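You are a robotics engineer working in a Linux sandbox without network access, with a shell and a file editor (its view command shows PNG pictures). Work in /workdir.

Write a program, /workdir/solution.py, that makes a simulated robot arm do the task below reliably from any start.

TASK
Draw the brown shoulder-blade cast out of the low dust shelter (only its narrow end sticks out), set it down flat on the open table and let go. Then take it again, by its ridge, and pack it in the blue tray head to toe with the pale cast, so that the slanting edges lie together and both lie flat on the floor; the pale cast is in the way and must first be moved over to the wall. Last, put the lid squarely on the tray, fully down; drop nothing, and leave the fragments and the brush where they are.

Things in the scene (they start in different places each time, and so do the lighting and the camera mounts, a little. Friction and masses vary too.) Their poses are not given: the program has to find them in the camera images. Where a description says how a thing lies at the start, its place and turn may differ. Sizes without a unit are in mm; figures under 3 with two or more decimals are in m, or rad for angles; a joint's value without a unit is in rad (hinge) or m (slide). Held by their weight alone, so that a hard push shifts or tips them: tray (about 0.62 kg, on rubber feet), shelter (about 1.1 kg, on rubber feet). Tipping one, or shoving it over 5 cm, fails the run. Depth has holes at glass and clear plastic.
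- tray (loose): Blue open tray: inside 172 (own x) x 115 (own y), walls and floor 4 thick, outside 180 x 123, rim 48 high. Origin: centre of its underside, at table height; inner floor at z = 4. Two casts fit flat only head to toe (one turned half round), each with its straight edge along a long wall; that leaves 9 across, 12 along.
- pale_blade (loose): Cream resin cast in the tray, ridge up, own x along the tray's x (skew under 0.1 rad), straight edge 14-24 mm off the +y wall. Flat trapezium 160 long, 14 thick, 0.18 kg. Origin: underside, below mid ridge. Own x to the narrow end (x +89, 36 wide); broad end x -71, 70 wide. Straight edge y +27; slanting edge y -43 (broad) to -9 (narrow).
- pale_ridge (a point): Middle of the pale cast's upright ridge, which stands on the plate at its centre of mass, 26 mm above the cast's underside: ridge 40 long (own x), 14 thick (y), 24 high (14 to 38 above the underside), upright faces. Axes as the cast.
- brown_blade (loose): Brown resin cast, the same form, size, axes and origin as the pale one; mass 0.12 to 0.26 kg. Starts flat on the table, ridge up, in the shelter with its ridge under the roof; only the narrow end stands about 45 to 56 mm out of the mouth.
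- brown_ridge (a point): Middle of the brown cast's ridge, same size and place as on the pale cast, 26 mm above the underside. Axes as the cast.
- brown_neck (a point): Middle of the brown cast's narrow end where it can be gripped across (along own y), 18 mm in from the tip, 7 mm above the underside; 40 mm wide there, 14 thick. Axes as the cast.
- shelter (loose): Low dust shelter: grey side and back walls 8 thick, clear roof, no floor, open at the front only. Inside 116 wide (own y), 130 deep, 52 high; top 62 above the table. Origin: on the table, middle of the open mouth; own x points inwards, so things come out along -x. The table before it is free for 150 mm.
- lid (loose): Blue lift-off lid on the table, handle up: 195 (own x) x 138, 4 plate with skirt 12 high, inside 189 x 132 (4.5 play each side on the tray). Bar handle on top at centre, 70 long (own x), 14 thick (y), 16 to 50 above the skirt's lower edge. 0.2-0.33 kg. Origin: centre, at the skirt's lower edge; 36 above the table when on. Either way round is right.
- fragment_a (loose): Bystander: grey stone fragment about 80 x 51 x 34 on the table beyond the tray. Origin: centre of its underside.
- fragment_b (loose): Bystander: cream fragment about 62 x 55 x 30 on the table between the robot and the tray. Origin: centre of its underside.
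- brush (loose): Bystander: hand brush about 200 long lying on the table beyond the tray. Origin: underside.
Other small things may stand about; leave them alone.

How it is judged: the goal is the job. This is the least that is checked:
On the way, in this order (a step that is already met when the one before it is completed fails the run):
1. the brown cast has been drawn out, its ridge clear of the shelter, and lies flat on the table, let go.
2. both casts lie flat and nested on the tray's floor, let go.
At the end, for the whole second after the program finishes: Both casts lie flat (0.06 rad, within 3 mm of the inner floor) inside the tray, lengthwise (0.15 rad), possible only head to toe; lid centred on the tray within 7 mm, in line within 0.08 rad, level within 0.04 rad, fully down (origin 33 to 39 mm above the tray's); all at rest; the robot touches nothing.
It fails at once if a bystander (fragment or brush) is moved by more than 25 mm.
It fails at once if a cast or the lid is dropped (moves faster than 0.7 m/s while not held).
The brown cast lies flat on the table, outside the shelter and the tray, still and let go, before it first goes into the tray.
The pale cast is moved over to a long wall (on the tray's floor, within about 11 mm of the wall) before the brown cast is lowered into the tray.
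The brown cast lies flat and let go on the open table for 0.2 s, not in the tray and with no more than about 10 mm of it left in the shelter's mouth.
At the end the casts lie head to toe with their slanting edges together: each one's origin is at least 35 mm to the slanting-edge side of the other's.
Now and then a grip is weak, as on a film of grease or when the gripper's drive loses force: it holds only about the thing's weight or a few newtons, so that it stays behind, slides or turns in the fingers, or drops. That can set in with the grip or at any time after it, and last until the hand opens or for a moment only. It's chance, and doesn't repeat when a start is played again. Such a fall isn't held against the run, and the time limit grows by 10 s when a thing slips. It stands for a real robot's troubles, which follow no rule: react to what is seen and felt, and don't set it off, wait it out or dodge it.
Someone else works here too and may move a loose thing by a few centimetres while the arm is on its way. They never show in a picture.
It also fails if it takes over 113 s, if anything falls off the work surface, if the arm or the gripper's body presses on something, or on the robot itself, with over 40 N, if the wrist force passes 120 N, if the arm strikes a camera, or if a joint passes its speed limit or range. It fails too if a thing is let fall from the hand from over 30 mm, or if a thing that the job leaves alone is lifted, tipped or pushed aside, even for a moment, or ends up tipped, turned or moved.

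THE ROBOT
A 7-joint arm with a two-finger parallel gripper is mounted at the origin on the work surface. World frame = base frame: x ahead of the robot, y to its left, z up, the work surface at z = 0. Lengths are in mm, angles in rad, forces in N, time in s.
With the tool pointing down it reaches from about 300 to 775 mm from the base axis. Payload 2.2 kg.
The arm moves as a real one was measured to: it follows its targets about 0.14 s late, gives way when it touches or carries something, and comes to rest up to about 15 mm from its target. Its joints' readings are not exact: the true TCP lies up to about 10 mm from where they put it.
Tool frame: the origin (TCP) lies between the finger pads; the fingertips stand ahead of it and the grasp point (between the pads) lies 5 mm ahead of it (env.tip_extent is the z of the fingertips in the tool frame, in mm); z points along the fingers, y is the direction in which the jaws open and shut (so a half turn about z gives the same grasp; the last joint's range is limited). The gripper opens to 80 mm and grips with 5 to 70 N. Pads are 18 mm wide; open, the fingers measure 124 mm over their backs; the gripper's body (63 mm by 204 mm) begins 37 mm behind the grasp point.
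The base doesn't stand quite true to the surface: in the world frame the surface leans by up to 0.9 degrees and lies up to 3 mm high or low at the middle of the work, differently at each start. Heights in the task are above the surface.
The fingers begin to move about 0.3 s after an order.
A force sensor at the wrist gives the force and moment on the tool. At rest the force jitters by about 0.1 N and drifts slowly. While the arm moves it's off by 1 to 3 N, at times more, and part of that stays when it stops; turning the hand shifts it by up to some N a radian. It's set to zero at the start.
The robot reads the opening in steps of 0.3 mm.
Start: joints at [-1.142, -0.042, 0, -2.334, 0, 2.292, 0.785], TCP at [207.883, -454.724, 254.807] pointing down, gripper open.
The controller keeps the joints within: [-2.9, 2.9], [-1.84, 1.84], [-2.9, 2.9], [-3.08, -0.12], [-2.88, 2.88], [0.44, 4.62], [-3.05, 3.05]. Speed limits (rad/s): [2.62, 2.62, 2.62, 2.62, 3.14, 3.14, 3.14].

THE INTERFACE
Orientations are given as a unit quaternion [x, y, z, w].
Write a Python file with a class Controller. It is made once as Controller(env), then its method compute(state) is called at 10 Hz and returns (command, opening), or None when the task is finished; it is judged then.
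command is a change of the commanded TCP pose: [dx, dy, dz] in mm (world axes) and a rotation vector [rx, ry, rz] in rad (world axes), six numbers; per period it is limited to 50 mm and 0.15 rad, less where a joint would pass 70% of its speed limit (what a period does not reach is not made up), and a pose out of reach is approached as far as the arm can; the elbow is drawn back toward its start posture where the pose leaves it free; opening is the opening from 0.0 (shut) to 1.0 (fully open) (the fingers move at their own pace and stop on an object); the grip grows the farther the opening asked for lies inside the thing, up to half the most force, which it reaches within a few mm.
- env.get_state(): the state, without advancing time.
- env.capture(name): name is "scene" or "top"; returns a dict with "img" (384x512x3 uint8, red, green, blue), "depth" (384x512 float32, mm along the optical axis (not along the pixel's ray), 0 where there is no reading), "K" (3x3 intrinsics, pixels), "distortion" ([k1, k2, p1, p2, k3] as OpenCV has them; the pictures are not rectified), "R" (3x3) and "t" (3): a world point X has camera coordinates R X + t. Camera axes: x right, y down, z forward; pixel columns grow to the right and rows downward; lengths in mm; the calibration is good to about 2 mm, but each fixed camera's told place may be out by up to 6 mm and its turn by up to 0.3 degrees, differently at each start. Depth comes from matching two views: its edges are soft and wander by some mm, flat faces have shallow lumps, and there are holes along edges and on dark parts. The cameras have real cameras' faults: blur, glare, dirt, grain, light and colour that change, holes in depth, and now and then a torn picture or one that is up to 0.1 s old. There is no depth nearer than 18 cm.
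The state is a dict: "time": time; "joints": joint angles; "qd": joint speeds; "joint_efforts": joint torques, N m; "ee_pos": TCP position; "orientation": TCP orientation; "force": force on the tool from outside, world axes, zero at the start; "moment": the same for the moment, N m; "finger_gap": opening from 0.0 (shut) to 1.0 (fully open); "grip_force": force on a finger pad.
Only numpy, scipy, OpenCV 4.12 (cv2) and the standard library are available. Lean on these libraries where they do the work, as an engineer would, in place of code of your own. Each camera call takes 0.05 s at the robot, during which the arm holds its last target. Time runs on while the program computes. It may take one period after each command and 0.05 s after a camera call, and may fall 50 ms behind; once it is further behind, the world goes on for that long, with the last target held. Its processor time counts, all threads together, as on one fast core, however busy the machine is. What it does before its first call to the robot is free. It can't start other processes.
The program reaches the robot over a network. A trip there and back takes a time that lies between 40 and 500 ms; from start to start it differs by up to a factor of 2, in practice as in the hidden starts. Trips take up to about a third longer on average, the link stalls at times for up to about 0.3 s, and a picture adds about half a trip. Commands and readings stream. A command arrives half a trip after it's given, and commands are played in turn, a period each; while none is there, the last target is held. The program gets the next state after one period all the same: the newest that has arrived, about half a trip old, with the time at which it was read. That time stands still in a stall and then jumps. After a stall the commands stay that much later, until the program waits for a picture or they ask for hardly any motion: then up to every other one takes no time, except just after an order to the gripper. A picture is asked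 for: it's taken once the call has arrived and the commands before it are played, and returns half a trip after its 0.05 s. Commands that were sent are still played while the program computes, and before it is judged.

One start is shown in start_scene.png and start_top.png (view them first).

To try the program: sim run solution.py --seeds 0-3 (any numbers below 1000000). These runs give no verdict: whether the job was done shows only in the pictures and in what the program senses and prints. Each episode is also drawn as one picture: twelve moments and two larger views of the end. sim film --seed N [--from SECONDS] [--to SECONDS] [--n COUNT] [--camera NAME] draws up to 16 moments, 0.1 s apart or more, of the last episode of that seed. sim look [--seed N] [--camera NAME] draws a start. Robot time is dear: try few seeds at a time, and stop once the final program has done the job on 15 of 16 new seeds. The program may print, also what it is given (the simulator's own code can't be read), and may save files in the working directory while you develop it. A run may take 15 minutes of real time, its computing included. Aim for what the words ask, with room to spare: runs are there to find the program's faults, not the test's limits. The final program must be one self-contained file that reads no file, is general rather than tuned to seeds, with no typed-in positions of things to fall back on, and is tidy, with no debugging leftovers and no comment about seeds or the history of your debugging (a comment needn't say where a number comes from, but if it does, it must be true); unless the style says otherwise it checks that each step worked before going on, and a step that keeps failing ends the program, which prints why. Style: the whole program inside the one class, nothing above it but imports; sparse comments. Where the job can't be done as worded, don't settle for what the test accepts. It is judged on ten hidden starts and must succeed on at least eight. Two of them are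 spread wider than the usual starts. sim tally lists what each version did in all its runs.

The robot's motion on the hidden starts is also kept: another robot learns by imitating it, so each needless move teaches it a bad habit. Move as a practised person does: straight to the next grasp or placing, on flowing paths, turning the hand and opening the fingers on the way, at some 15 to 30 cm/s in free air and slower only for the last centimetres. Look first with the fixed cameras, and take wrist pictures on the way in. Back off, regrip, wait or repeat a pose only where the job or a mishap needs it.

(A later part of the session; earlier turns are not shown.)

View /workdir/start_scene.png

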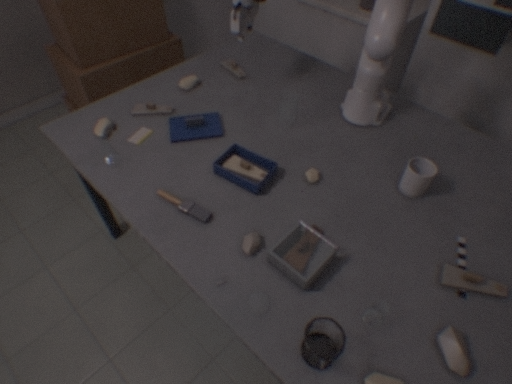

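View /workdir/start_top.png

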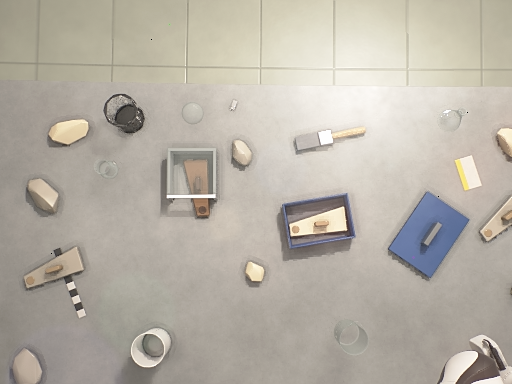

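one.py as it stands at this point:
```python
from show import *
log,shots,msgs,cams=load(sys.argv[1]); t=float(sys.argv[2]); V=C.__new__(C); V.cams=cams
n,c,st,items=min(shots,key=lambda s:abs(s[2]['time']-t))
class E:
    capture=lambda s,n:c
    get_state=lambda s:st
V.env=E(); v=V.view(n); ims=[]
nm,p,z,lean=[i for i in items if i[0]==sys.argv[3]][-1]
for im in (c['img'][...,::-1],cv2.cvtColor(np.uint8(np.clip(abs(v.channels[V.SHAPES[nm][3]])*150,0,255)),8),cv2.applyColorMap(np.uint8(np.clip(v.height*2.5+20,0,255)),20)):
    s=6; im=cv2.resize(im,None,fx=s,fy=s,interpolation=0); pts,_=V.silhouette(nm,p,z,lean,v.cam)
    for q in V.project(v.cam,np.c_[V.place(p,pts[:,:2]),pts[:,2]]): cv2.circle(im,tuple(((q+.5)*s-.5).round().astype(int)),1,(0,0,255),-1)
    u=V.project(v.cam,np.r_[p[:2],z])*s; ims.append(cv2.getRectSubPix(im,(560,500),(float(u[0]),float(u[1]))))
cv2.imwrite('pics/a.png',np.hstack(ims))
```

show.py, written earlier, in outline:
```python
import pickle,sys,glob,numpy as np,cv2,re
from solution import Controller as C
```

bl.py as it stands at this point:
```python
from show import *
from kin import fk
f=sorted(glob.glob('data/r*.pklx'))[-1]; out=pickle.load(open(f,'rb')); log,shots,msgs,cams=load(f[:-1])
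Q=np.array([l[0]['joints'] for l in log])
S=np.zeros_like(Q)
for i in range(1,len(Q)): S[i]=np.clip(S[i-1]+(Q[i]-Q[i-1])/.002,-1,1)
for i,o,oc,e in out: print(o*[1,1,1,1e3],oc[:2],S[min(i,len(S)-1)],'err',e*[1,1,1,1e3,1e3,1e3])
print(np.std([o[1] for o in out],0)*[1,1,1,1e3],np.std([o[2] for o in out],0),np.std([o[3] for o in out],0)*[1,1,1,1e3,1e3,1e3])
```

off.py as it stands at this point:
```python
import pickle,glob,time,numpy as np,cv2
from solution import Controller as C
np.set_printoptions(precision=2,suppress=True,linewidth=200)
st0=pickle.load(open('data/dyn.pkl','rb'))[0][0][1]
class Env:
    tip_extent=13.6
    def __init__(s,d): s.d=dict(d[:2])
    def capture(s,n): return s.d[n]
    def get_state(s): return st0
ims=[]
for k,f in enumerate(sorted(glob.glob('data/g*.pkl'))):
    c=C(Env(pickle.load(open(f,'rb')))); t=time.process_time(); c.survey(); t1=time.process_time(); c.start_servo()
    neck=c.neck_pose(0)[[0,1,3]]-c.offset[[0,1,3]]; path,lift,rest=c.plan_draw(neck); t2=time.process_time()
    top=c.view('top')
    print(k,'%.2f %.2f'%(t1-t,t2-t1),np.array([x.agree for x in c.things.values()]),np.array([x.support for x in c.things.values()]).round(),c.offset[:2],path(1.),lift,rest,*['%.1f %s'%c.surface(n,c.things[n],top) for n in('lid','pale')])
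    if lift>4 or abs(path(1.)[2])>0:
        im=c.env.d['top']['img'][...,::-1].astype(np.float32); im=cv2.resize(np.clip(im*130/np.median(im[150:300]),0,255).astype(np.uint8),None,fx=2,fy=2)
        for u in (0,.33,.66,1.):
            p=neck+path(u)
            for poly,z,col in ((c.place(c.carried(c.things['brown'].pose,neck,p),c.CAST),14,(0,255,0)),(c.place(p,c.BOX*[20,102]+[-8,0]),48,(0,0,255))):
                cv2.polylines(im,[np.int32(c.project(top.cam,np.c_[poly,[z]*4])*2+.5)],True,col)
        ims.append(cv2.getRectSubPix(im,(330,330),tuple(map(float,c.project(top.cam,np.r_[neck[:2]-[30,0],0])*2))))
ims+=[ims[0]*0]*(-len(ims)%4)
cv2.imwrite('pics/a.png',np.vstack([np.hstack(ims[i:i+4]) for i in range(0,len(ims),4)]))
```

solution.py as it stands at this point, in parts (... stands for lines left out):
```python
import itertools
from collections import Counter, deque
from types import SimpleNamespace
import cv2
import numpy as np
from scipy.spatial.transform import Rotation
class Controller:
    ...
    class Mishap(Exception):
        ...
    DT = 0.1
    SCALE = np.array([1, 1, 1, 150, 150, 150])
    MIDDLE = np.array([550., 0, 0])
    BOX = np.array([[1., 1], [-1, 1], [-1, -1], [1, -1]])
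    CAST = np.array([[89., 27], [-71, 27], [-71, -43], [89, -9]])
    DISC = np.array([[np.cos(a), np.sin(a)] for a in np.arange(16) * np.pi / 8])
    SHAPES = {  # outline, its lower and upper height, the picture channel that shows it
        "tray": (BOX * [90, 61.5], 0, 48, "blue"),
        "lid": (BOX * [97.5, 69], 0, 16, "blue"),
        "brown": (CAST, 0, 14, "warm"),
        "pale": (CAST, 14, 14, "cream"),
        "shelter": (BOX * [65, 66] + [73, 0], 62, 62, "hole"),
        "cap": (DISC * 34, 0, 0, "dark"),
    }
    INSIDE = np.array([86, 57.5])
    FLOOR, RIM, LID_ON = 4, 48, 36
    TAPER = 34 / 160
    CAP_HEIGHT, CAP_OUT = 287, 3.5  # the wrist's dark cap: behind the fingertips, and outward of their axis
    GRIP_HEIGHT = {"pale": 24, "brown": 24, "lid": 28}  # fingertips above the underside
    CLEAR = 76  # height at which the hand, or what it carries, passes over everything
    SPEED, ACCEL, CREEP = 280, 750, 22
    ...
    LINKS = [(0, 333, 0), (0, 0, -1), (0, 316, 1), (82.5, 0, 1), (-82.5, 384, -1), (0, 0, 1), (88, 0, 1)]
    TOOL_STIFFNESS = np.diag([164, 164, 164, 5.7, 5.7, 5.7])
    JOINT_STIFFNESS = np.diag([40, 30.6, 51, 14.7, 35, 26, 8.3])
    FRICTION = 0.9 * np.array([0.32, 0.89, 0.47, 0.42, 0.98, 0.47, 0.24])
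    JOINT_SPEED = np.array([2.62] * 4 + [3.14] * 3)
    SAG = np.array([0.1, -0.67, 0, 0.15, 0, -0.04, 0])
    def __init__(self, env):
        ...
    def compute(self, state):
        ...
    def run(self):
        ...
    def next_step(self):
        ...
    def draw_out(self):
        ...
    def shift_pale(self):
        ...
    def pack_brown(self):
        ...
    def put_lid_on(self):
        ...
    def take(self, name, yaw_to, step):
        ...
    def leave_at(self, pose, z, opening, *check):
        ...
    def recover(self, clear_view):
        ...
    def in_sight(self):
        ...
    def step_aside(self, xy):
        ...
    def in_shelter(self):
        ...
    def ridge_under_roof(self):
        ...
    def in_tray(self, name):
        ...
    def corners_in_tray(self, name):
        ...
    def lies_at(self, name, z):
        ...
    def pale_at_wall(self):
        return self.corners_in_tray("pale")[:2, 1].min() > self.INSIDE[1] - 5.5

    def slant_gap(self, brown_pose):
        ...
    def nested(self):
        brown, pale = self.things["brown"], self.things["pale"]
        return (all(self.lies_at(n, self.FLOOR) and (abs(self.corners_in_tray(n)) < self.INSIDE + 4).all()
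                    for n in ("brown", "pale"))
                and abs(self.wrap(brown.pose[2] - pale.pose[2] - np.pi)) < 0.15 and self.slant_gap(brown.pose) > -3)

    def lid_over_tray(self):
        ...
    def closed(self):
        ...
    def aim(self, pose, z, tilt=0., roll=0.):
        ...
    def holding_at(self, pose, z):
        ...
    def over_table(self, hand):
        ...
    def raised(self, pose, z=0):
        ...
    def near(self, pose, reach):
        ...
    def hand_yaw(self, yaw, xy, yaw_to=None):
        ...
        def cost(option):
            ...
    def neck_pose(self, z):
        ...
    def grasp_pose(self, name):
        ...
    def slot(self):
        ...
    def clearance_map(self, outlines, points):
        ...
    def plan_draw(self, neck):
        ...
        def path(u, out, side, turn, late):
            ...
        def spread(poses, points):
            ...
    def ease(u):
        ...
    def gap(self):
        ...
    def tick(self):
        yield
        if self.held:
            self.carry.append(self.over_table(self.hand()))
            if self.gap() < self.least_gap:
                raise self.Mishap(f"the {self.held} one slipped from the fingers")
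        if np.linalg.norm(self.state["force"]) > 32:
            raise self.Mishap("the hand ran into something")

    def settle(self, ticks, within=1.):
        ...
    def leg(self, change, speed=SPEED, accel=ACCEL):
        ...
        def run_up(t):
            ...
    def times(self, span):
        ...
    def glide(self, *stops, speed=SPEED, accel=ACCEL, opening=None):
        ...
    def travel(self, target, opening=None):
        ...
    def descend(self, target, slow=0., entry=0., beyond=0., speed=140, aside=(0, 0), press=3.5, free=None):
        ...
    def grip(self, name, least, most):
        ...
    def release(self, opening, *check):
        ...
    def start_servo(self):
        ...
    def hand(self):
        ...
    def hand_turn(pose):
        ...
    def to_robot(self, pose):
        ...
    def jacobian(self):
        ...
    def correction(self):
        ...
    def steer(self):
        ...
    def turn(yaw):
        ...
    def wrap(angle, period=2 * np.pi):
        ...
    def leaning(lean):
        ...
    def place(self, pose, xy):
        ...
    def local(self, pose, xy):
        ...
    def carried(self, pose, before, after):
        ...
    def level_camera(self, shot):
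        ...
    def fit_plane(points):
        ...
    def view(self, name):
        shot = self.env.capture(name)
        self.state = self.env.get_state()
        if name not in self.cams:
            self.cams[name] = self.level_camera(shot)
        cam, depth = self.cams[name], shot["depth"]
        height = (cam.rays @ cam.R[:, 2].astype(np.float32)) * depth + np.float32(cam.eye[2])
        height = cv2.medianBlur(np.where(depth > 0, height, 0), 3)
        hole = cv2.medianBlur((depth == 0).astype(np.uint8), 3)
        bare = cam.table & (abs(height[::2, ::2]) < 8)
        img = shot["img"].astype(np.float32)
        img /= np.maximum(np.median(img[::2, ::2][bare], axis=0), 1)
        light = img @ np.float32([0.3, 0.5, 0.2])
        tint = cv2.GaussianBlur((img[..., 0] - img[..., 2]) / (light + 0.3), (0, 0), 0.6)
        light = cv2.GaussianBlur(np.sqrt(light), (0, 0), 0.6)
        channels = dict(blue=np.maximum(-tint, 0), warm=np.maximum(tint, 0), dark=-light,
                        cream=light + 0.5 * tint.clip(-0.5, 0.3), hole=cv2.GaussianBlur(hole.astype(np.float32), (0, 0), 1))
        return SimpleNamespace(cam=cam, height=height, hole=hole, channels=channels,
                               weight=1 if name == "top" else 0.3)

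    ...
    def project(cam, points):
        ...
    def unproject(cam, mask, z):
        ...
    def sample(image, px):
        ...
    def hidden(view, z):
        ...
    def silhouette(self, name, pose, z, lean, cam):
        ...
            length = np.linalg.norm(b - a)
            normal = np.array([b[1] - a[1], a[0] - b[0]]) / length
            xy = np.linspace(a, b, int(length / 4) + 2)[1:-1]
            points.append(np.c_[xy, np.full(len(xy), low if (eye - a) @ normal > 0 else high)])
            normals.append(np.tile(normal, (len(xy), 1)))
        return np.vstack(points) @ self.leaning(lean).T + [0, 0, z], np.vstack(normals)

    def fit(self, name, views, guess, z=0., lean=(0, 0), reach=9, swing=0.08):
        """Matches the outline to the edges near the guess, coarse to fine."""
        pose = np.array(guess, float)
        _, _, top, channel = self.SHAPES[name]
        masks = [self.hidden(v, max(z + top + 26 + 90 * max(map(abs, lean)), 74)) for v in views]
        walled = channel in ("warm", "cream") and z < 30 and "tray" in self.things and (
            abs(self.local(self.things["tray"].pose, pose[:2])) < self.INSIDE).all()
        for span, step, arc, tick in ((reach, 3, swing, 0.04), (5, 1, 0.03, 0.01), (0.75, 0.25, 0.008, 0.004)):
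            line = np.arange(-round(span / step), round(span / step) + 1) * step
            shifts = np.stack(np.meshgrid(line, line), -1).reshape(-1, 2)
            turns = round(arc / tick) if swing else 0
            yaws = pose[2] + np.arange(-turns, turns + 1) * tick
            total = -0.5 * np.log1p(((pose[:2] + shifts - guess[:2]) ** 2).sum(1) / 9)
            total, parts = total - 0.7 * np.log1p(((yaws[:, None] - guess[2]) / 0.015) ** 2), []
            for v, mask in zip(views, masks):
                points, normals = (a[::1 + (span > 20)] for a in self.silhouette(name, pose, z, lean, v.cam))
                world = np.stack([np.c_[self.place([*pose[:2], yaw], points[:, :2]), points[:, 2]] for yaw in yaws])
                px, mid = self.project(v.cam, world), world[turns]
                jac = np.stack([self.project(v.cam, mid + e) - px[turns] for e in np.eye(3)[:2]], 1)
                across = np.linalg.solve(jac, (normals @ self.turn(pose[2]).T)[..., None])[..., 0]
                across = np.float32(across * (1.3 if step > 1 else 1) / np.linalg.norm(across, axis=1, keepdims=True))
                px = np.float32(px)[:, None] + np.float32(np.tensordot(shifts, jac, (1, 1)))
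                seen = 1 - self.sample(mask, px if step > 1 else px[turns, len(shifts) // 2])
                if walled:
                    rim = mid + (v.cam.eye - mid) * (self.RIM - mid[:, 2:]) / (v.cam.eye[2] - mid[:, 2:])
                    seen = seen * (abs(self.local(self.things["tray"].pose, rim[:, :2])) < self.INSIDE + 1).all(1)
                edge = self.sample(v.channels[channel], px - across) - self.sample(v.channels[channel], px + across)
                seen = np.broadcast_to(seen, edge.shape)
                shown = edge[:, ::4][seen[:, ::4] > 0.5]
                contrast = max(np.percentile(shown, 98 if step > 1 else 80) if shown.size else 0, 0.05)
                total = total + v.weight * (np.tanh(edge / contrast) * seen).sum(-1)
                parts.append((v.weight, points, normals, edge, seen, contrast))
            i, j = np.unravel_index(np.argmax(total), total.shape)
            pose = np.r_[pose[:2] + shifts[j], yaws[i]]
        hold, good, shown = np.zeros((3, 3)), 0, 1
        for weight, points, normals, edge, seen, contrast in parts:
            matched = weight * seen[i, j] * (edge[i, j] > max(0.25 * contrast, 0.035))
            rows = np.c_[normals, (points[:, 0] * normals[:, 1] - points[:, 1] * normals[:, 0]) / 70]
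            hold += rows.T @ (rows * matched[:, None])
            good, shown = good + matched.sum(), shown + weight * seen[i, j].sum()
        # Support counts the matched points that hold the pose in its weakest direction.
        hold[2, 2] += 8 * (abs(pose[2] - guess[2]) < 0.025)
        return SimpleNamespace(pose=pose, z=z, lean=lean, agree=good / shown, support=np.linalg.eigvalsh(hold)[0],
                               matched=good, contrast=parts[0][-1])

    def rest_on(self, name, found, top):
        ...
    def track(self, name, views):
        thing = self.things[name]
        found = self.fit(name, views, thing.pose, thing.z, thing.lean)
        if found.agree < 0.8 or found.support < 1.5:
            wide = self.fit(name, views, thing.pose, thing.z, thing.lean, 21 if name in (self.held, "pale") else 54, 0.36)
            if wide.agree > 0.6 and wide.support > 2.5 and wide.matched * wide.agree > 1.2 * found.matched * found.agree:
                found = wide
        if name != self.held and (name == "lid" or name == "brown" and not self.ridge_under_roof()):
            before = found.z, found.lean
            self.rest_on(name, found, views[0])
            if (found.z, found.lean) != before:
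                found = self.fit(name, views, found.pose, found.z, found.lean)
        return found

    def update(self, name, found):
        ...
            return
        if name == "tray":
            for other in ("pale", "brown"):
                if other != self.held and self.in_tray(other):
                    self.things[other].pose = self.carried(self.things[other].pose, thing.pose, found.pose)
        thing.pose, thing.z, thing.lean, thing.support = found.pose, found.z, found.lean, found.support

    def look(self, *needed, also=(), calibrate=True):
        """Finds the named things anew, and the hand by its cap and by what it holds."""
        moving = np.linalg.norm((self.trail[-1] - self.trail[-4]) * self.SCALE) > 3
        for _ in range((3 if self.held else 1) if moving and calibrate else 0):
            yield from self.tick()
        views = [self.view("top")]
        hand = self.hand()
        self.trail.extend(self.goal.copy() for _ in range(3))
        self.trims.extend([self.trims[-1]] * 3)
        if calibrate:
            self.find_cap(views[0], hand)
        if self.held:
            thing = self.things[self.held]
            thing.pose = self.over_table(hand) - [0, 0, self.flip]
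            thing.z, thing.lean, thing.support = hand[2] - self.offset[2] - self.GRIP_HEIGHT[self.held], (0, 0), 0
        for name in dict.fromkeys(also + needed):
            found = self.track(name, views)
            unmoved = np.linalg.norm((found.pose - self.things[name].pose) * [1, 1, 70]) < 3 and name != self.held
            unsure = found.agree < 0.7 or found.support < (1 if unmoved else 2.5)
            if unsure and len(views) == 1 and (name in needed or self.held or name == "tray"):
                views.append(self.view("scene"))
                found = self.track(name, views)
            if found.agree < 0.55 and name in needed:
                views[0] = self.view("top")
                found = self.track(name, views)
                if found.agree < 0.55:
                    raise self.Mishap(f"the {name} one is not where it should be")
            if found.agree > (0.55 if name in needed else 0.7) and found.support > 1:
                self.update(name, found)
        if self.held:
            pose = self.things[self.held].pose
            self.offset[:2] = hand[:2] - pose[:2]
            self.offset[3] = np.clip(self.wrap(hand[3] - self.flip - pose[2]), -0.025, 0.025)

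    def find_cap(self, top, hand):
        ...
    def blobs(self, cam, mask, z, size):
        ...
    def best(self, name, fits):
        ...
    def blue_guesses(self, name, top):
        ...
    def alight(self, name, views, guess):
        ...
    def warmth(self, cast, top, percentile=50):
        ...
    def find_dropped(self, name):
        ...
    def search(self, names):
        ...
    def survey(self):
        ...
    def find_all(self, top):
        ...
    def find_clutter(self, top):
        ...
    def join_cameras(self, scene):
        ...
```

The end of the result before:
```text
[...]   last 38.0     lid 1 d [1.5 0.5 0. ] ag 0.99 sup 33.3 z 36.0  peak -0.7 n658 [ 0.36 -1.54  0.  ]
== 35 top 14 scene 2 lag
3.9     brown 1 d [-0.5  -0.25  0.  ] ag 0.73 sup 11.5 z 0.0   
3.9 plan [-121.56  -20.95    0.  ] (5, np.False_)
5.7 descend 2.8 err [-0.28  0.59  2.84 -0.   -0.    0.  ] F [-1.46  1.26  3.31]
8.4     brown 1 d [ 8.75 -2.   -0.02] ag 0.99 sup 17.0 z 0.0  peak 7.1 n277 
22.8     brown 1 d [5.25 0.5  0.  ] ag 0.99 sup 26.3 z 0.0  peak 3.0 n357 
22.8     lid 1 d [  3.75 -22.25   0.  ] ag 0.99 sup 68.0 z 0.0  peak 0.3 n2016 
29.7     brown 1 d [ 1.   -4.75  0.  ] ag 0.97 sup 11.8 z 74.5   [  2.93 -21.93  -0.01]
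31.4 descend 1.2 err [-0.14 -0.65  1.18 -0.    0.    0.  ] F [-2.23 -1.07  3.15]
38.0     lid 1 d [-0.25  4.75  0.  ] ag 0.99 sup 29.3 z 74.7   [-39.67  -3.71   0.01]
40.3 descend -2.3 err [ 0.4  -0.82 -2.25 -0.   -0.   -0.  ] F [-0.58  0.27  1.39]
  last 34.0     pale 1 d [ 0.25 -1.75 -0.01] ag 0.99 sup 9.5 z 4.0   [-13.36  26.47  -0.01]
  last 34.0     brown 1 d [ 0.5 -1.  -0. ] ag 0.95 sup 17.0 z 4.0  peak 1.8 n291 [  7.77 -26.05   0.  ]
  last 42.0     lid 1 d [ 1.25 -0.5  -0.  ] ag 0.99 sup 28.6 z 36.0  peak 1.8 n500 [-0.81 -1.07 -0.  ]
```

```bash
cd /workdir; python3 one.py s30 5.0 brown; cp pics/a.png pics/b.png; python3 one.py s33 25.6 brown; python3 -c "
import cv2,numpy as np
cv2.imwrite('pics/a.png',np.vstack([cv2.imread('pics/b.png'),cv2.imread('pics/a.png')]))"; python3 show.py s33 l 12.4 14.4; echo; python3 show.py s33 l 21.8 24.2; python3 show.py s33 m | grep -E "^(1[0-9]|2[0-5])\..*(pale|brown) "
```

View /workdir/pics/a.png

```text
12.4 [478.4 115.6  31.2] [12.4  0.4 -1.9  2.2 -0.1 -0.2] trim [0.2 1.  0.6] F [ 0.1 -0.6 -0.9] 0 13.8 35
12.5 [473.4 115.8  31.4] [17.2  0.1 -2.2  2.9 -0.1 -0.2] trim [0.2 1.  0.8] F [ 0.9 -0.6 -0.6] 0 13.8 35
12.6 [469.9 115.9  31.6] [19.3 -0.1 -2.4  2.7 -0.  -0.3] trim [0.2 1.  1. ] F [ 0.4 -0.6 -0.8] 0 13.8 35
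12.7 [468.3 115.9  31.7] [17.8 -0.1 -2.4  2.4  0.  -0.2] trim [0.2 1.  1.2] F [ 0.4 -0.1 -0.8] 0 13.8 35
12.8 [468.  116.   31.7] [13.5  0.3 -2.4  1.8  0.  -0.1] trim [0.2 1.  1.4] F [ 0.5  0.3 -1.1] 0 13.8 35
12.9 [468.  116.   31.7] [ 8.4  0.6 -2.3  1.1 -0.  -0. ] trim [0.2 1.  1.7] F [ 0.6 -0.2 -1.6] 0 13.8 35
13.0 [468.  116.   31.7] [ 4.1  0.7 -2.2  1.1 -0.1  0.1] trim [0.2 1.  2. ] F [ 0.3 -1.1 -1.6] 0 13.8 35
13.1 [468.  116.   31.7] [ 1.5  0.4 -2.1  1.1 -0.2  0.2] trim [0.2 1.  2.2] F [ 0.1 -0.7 -2. ] 0 13.8 35
13.2 [468.  116.   31.7] [ 0.6 -0.1 -1.7  0.9 -0.2  0.2] trim [0.2 1.  2.4] F [-0.2 -0.9 -2.4] 0 13.8 35
13.3 [468.  116.   31.7] [ 0.7 -0.5 -1.4  0.6 -0.3  0.2] trim [0.1 1.  2.4] F [ 0.3 -0.9 -1.7] 0 13.8 35
13.4 [468.  116.   31.7] [ 0.9 -0.6 -1.1  0.3 -0.3  0.1] trim [-0.1  1.1  2.4] F [ 0.3 -0.6 -1.8] 0 13.8 35
13.5 [468.  116.   31.7] [ 0.9 -0.5 -0.9  0.  -0.3  0.1] trim [-0.1  1.1  2.4] F [-0.  -0.8 -2.2] 18 13.8 35
13.6 [468.  116.   31.7] [ 0.6  0.2 -0.9 -0.4 -0.3  0.1] trim [-0.1  1.1  2.4] F [ 0.1 -0.6 -2.2] 18 13.8 35
14.0 [468.  116.   32.9] [ 0.6  0.2 -2.1 -0.4 -0.3  0.1] trim [-0.2  1.1  2.6] F [ 0.2 -0.9 -0.8] 18 14.3 0
14.1 [468. 116.  40.] [ 1.2  0.3 -8.3 -0.4 -0.2 -0.1] trim [-0.5  1.1  2.6] F [-0.1 -0.3 -0.5] 18 17.6 0
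14.2 [468.  116.   53.9] [  1.9   0.3 -21.   -0.4  -0.1  -0.4] trim [-0.9  1.1  2.6] F [ 0.3 -0.8 -0.4] 18 17.8 0
14.3 [468.1 115.6  70.4] [  2.4   0.8 -36.4  -0.3   0.   -0.5] trim [-1.4  1.1  2.6] F [ 0.4 -1.  -0.3] 18 18.1 0

21.9 [527.3 130.   55.6] [-4.2  1.2 26.1  0.3 -0.4  0.4] trim [0.7 0.9 0.7] F [-0.2 -0.  -1.7] 0 13.8 35
21.9 [528.2 129.9  48.6] [-5.8  1.6 25.4  0.3 -0.   0.5] trim [1.3 0.8 0.7] F [-0.7 -1.  -1.3] 0 13.8 35
22.0 [528.2 129.9  42.8] [-6.1  1.  24.5  0.   0.3  0.6] trim [1.8 0.8 0.7] F [-0.2  0.1 -1.2] 0 13.8 35
22.1 [528.2 129.9  39.6] [-5.2 -0.6 20.3 -0.1  0.3  0.5] trim [2.2 1.2 0.7] F [ 0.2  0.9 -1.3] 0 13.8 35
22.2 [528.2 129.9  37.4] [-3.7 -0.7 16.8 -0.1  0.2  0.2] trim [2.4 1.4 0.7] F [ 0.   0.2 -2. ] 0 13.8 35
22.4 [528.2 129.9  35.2] [-2.4 -0.8 11.9  0.1 -0.2  0. ] trim [2.6 1.4 0.7] F [ 0.8 -1.2 -1.9] 0 13.8 35
22.4 [528.2 129.9  33. ] [-1.8 -0.2  8.4  0.1 -0.2  0.1] trim [2.7 1.4 0.7] F [ 0.8 -1.  -2. ] 0 13.8 35
22.6 [528.2 129.9  30.8] [-1.4  0.2  6.4  0.1 -0.1  0.3] trim [2.7 1.2 0.7] F [-0.5 -0.5 -1.6] 0 13.8 35
22.6 [528.2 129.9  28.6] [-1.3  0.3  6.   0.1 -0.   0.5] trim [2.9 1.2 0.7] F [-0.7 -0.5 -1.3] 0 13.8 35
22.8 [528.2 129.9  26.4] [-1.3 -0.1  6.1  0.1 -0.1  0.5] trim [3.1 1.2 0.7] F [-1.1 -0.4 -1. ] 0 13.8 35
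22.9 [528.2 129.9  24.2] [-1.4 -0.7  6.5  0.2 -0.3  0.4] trim [3.3 1.4 0.7] F [-1.  -0.4 -0.6] 0 13.8 35
22.9 [528.2 129.9  30.3] [-1.3 -0.7  0.   0.5 -0.8  0.1] trim [3.3 1.4 0.7] F [-6.1 -2.5  9. ] 18 13.8 35
23.1 [528.2 129.9  30.3] [-1.1 -0.6  0.3  0.5 -0.5  0.2] trim [3.3 1.4 0.7] F [-6.8 -2.8  9.9] 18 13.8 35
23.4 [528.2 129.9  31.5] [-1.1 -0.6 -0.9  0.4 -0.5  0.3] trim [3.6 1.5 0.7] F [-0.2 -0.5 -0.6] 18 14.9 0
23.5 [528.2 129.9  38.6] [-0.9 -0.5 -7.6  0.4 -0.4  0.2] trim [3.7 1.5 0.5] F [ 0.2 -0.7 -0.2] 18 17.6 0
23.6 [528.2 129.9  52.4] [ -0.8  -0.5 -21.1   0.2  -0.3   0.2] trim [3.7 1.6 0.5] F [-0.1 -0.4 -0.4] 18 17.8 0
23.7 [528.2 130.2  69.1] [ -0.5  -0.7 -37.3   0.   -0.1   0.2] trim [3.7 1.6 0.5] F [-0.1 -0.4 -0.6] 18 18.1 0
23.8 [528.1 133.7  81.9] [  0.6  -4.  -48.    0.1   0.3   0. ] trim [3.5 1.6 0.5] F [-0.5 -0.9 -1.3] 44 18.1 0
23.9 [527.8 143.5  87.4] [  1.6 -13.9 -48.3   0.8   0.4   0.1] trim [3.2 1.6 0.5] F [-1.9 -0.9 -2.1] 44 18.1 0
24.0 [527.4 160.5  87.4] [  3.5 -31.4 -37.5   1.9   0.4   0.3] trim [3.2 1.6 0.5] F [-0.4 -0.7 -2.5] 44 18.1 1
24.1 [526.7 184.1  86.5] [  6.1 -53.6 -20.9   3.4   0.3  -0. ] trim [3.2 1.6 0.5] F [ 0.8 -1.9  0. ] 44 18.1 0
10.6     pale 1 d [0.25 0.25 0.  ] ag 0.96 sup 5.7 z 4.0   [-9.11  9.45  0.05]
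10.6     brown 1 d [0.   0.25 0.  ] ag 0.99 sup 26.3 z 0.0  peak 0.1 n357 
12.1 grip pale 13.8 35.0 err [ 1.53  0.93 -1.46  0.01 -0.   -0.  ] F [ 0.29 -0.77 -1.22]
13.9     pale 1 d [ 2.75  1.   -0.  ] ag 0.97 sup 10.4 z 4.0   [-10.59  27.94  -0.  ]
16.7     pale 1 d [1.75 0.   0.  ] ag 0.99 sup 26.3 z 4.0   [-10.32  26.21  -0.  ]
16.7     brown 1 d [-0.25  0.    0.  ] ag 0.97 sup 4.6 z 0.0  peak -0.1 n132 
18.3 grip brown 13.8 35.0 err [ 1.98 -1.5  -0.52 -0.    0.   -0.  ] F [ 0.45 -0.64 -1.26]
21.2     brown 1 d [-0.75 -0.5  -0.  ] ag 0.90 sup 6.4 z 74.0   [  7.14 -29.11  -0.01]
23.3     brown 1 d [-2.25 -0.25  0.  ] ag 0.97 sup 7.6 z 4.0  peak 0.6 n52 [  8.41 -26.23   0.  ]
25.6     pale 1 d [-0.75 -0.25 -0.  ] ag 0.99 sup 26.3 z 4.0   [-10.68  26.91  -0.01]
25.6     brown 1 d [-1.25 -2.25  0.  ] ag 0.97 sup 26.3 z 4.0  peak 1.2 n357 [  5.99 -25.33   0.  ]
```

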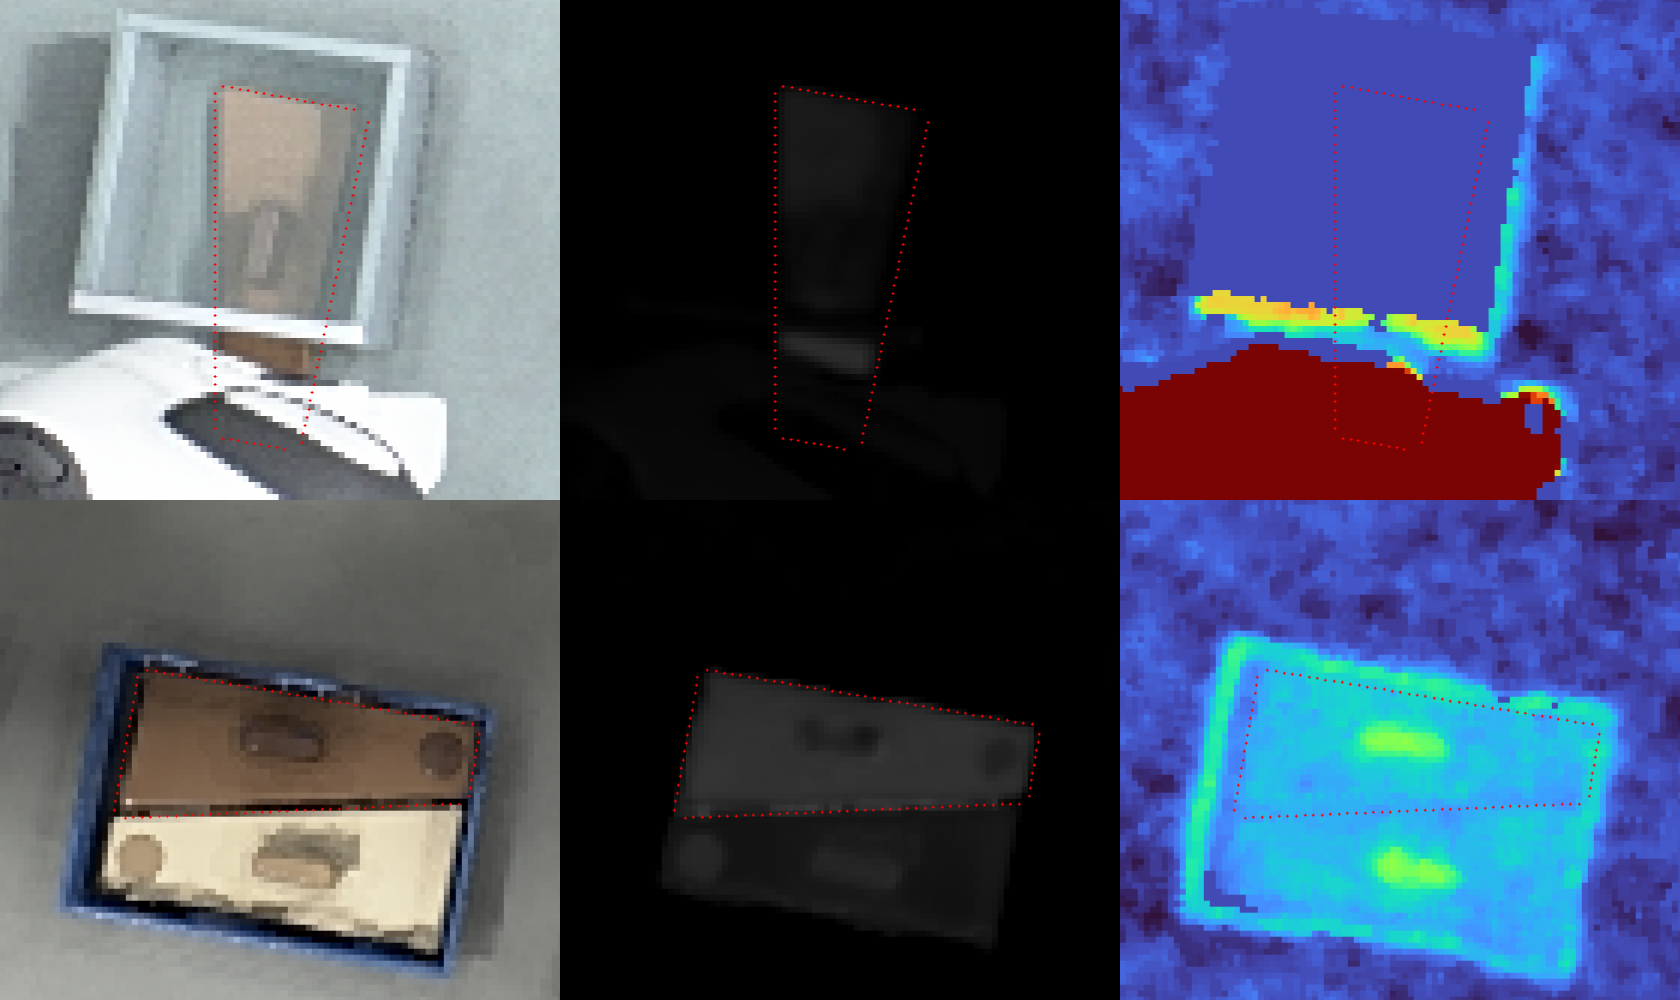

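```bash
cd /workdir; python3 - <<'E'
s=open('solution.py').read()
def R(a,b):
    global s
    assert s.count(a)>=1,a
    s=s.replace(a,b)
def B(a,b,new):
    global s
    i=s.index(a); j=s.index(b,i); s=s[:i]+new+s[j:]
R("warm=np.maximum(tint, 0)","warm=np.maximum(tint, -0.15)")
B("        walled = channel","        for span, step","")
B("                if walled:","                edge = self.sample",'''                if channel in ("warm", "cream"):
                    seen = seen * self.clear_of_walls(mid, v.cam.eye)
''')
R('''    def fit(self, name''','''    def clear_of_walls(self, points, eye):
        """Which points on a cast the camera sees past the walls of the tray and the shelter."""
        def crossing(name, z):
            through = points + (eye - points) * (z - points[:, 2:]) / (eye[2] - points[:, 2:])
            return (self.local(self.things[name].pose, p[:, :2]) for p in (points, through))
        clear = np.ones(len(points), bool)
        if "tray" in self.things:
            foot, top = crossing("tray", self.RIM)
            if (abs(foot.mean(0)) < self.INSIDE).all():
                clear &= (abs(top) < self.INSIDE + 1).all(1) | (points[:, 2] > self.RIM - 6)
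        if "shelter" in self.things:
            foot, top = (abs(p - [69, 0]) for p in crossing("shelter", 62))
            covered = (foot < [69, 60]).all(1) | (top < [73, 68]).all(1)
            clear &= ~covered | (top < [58, 56]).all(1) | (points[:, 2] > 40)
        return clear

    def fit(self, name''')
R("max(0.25 * contrast, 0.035)","max(0.25 * contrast, 0.025)")
R("self.INSIDE[1] - 5.5","self.INSIDE[1] - 6.5")
R("self.slant_gap(brown.pose) > -3","self.slant_gap(brown.pose) > -4")
B("        for name in dict.fromkeys(also + needed):","        if self.held:\n            pose = self.things[self.held].pose",'''        for name in dict.fromkeys(also + needed):
            found = self.track(name, views)
            if not self.convincing(name, found) and (name in needed or self.held or name == "tray"):
                if len(views) == 1:
                    views.append(self.view("scene"))
                    found = self.track(name, views)
                if found.agree < 0.5 and name in needed:
                    views[0] = self.view("top")
                    found = self.track(name, views)
            if self.convincing(name, found) or (name in needed and found.agree > 0.5 and found.support > 1):
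                self.update(name, found)
            elif name in needed and found.agree <= 0.5:
                raise self.Mishap(f"the {name} one is not where it should be")
''')
R('''    def look(self''','''    def convincing(self, name, found):
        """It takes less to confirm a pose than to change it."""
        unmoved = np.linalg.norm((found.pose - self.things[name].pose) * [1, 1, 70]) < 3.5
        if unmoved and name != self.held:
            return found.agree > 0.7 and found.support > 1 or found.agree > 0.45 and found.support > 6
        return found.agree > 0.7 and found.support > 2.5

    def look(self''')
open('solution.py','w').write(s)
E
cat > rep2.py <<'E'
from show import *
np.set_printoptions(precision=2)
class E:
    tip_extent=13.6
    def capture(s,n): return s.q.pop(0)[1]
    def get_state(s): return log[0][0]
for f in sorted(glob.glob('data/r*.pkl')):
    log,shots,msgs,cams=load(f); e=E(); c=C(e); e.q=shots[:3]; c.survey(); b=c.things['brown']; v=c.view('top'); g=c.track('brown',[v]); p=b.pose.copy(); out=[]
    for d in ([20,0,0],[-15,20,.1],[5,-28,-.1]):
        b.pose=p+d; w=c.track('brown',[v]); out.append('%.1f/%.2f'%(np.linalg.norm((w.pose-p)*[1,1,70]),w.agree))
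    print('%.0f'%p[1],'survey %.2f %.2f'%(b.agree,b.contrast),'hover %.2f %.1f'%(g.agree,g.support),g.pose-p,*out)
E
python3 rep2.py; sed -i "s/,\*\['%.1f %s'%c.surface.*/)/; s/path,lift,rest=/path,lift,rest=/; s/c.start_servo()/c.start_servo(); c.flip=np.pi/; s/lift>4/lift>5/" off.py; python3 off.py | cut -c1-110 | awk '{print $1,$4,$5,$6,$7,$8}' | paste - - -
```

```text
-282 survey 0.93 0.17 hover 0.99 16.6 [-0.75 -0.5  -0.  ] 0.9/0.99 4.6/0.91 4.5/0.99
350 survey 0.92 0.13 hover 0.96 26.2 [ 0.25  0.   -0.  ] 0.4/0.96 0.4/0.96 0.5/0.96
-247 survey 0.91 0.20 hover 0.93 12.1 [-0.25 -0.75  0.  ] 0.8/0.93 2.9/0.93 4.7/0.97
-290 survey 0.94 0.18 hover 0.99 17.1 [-0.25  0.    0.  ] 0.4/0.99 4.5/0.99 1.6/0.99
-280 survey 0.93 0.20 hover 0.99 16.5 [-0.75 -0.5   0.  ] 0.9/0.99 4.7/0.97 4.4/0.99
273 survey 0.93 0.18 hover 0.98 12.3 [ 0.  -0.5  0. ] 0.6/0.98 5.0/0.97 4.6/0.98
-281 survey 0.91 0.22 hover 0.97 17.1 [0. 0. 0.] 0.0/0.97 1.6/0.93 4.4/0.99
224 survey 0.94 0.21 hover 0.98 11.9 [0. 0. 0.] 0.0/0.98 0.2/0.98 5.2/0.97
-264 survey 0.93 0.16 hover 0.91 17.1 [-0.25 -0.5   0.  ] 18.0/0.66 0.8/0.91 0.6/0.91
-246 survey 0.93 0.18 hover 0.99 17.0 [0. 0. 0.] 0.0/0.99 4.5/0.99 0.0/0.99
-218 survey 0.94 0.20 hover 0.99 16.8 [-0.25 -0.25  0.  ] 0.4/0.99 1.7/0.99 4.5/0.99
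-246 survey 0.93 0.18 hover 0.99 17.0 [0. 0. 0.] 0.0/0.99 1.6/0.99 1.6/0.99
-356 survey 0.86 0.19 hover 0.91 13.4 [-0.75 -0.75 -0.  ] 1.1/0.91 4.9/0.84 4.4/0.95
-246 survey 0.93 0.18 hover 0.99 17.0 [0. 0. 0.] 0.0/0.99 1.6/0.99 1.6/0.99
-356 survey 0.86 0.19 hover 0.91 14.4 [-0.75 -0.75  0.  ] 23.9/0.70 5.3/0.88 4.5/0.95
377 survey 0.93 0.09 hover 0.98 12.1 [-0.25  0.25  0.  ] 0.6/0.98 4.7/0.97 2.0/0.98
404 survey 0.71 0.20 hover 0.74 14.2 [0. 0. 0.] 18.2/0.71 1.6/0.86 1.4/0.85
-279 survey 0.95 0.19 hover 0.99 17.0 [ 0.  -0.5  0. ] 0.5/0.99 4.7/0.99 0.7/0.99
-238 survey 0.94 0.17 hover 0.91 15.9 [0.75 0.5  0.  ] 15.0/0.82 4.4/0.94 4.6/0.87
342 survey 0.91 0.19 hover 0.98 10.7 [ 0.25  0.25 -0.  ] 0.8/0.98 4.8/0.97 6.6/0.98
187 survey 0.94 0.18 hover 0.98 13.9 [-0.5  0.   0. ] 0.6/0.98 1.6/0.97 4.9/0.91
0 [0.99 0.99 0.99 0.93 0.99]	1 [0.99 0.99 0.99 0.94 0.99]	2 [0.99 0.99 0.99 0.92 0.94]
3 [0.99 0.99 0.99 0.91 0.99]	4 [0.99 0.99 0.99 0.93 0.99]	5 [0.99 0.99 0.99 0.94 0.99]
6 [0.99 0.99 0.99 0.93 0.99]	7 [0.99 0.99 0.99 0.78 0.91]	8 [0.99 0.99 0.99 0.93 0.99]
9 [0.99 0.99 0.61 0.92 0.99]	10 [0.99 0.99 0.98 0.94 0.99]	11 [0.99 0.99 0.99 0.93 0.97]
12 [0.99 0.99 0.99 0.93 0.99]	13 [0.99 0.99 0.99 0.86 0.99]	14 [0.99 0.99 0.99 0.95 0.99]
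15 [0.99 0.99 0.99 0.93 0.99]	16 [0.99 0.99 0.99 0.93 0.99]	17 [0.99 0.99 0.99 0.93 0.99]
18 [0.99 0.99 0.98 0.9 0.99]	19 [0.89 0.99 0.99 0.94 0.99]	20 [0.99 0.99 0.99 0.93 0.99]
21 [0.99 0.99 0.99 0.93 0.99]	22 [0.99 0.99 0.99 0.93 0.88]	23 [0.99 0.99 0.99 0.94 0.99]
24 [0.87 0.99 0.99 0.93 0.99]	25 [0.99 0.99 0.99 0.93 0.99]	26 [0.99 0.99 0.99 0.94 0.99]
27 [0.99 0.99 0.99 0.94 0.99]	28 [0.99 0.99 0.99 0.94 0.99]	29 [0.99 0.99 0.99 0.91 0.99]
```

```bash
cd /workdir; python3 - <<'E'
s=open('solution.py').read()
def B(a,b,new):
    global s
    i=s.index(a); j=s.index(b,i); s=s[:i]+new+s[j:]
B("        if found.agree < 0.8 or found.support < 1.5:","        if name != self.held and (name",'''        moved = name != self.held and np.linalg.norm((found.pose - thing.pose) * [1, 1, 70]) > 5
        if moved or found.agree < 0.85 or found.support < 1.5:
            wide = self.fit(name, views, thing.pose, thing.z, thing.lean, 21 if name in (self.held, "pale") else 54, 0.36)
            if wide.agree > 0.6 and wide.support > 2.5 and wide.matched * wide.agree > 1.08 * found.matched * found.agree:
                found, moved = wide, True
        if moved:
            found = self.fit(name, views, found.pose, found.z, found.lean)
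''')
s=s.replace("total - 0.7 * np.log1p(","total - (0.2 if step > 1 else 0.7) * np.log1p(")
open('solution.py','w').write(s)
E
python3 rep2.py | cut -d']' -f2 | paste - - -; cat > rep3.py <<'E'
from show import *
np.set_printoptions(precision=1); rng=np.random.default_rng(0)
class E:
    tip_extent=13.6
    def capture(s,n): return s.q.pop(0)[1]
    def get_state(s): return log[0][0]
res={}
for f in sorted(glob.glob('data/r*.pkl')):
    log,shots,msgs,cams=load(f); e=E(); c=C(e); e.q=shots[:2]; c.survey()
    for sh in shots[2:]:
        if sh[0]!='top': continue
        e.q=[sh]; v=c.view('top')
        for n,p,z,l in sh[3]: t=c.things[n]; t.pose,t.z,t.lean=p,z,l
        for n,p,z,l in sh[3]:
            if n in('pale','shelter') or z>5 or np.hypot(*(p[:2]-sh[2]['ee_pos'][:2]))>70 or (n=='brown' and z>0): continue
            a=rng.uniform(0,7); t=c.things[n]; t.pose=p+[25*np.cos(a),25*np.sin(a),rng.uniform(-.08,.08)]; w=c.track(n,[v]); ok=c.convincing(n,w); t.pose=p
            err=np.linalg.norm((w.pose-p)*[1,1,70]); res.setdefault(n,[]).append((ok,err))
for n,r in res.items():
    r=np.array(r); print(n,len(r),'accepted',int(r[:,0].sum()),'worst accepted',np.sort(r[r[:,0]>0,1])[-8:])
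E
python3 rep3.py
```

```text
 0.9/0.99 1.2/0.99 1.6/0.99	 0.4/0.96 0.4/0.96 0.5/0.96	 0.8/0.93 2.9/0.92 1.3/0.93
 0.2/0.99 1.6/0.99 0.6/0.99	 0.9/0.99 1.5/0.99 1.2/0.99	 0.6/0.98 1.1/0.98 1.0/0.98
 0.0/0.97 0.3/0.97 0.9/0.97	 0.0/0.98 0.2/0.98 1.1/0.98	 16.2/0.67 0.8/0.91 0.6/0.91
 0.0/0.99 0.7/0.99 0.0/0.99	 0.4/0.99 0.6/0.99 1.1/0.99	 0.0/0.99 0.5/0.99 0.5/0.99
 1.1/0.89 1.9/0.89 3.2/0.94	 0.0/0.99 0.5/0.99 0.0/0.99	 24.6/0.68 2.4/0.91 1.8/0.91
 0.6/0.98 1.0/0.98 0.9/0.98	 0.1/0.74 0.5/0.77 1.3/0.83	 0.5/0.99 1.2/0.99 0.7/0.99
 14.8/0.82 2.2/0.90 0.9/0.90	 0.8/0.98 0.6/0.98 5.6/0.98	 0.6/0.98 1.8/0.98 0.6/0.98
brown 64 accepted 52 worst accepted [ 5.1  5.4  5.5  6.   7.   7.4  8.9 11.9]
tray 123 accepted 115 worst accepted [ 3.1  4.   4.4  5.5  5.6  8.8 11.8 39.5]
lid 17 accepted 16 worst accepted [0.9 1.1 1.6 2.6 3.6 4.3 6.4 6.5]
```

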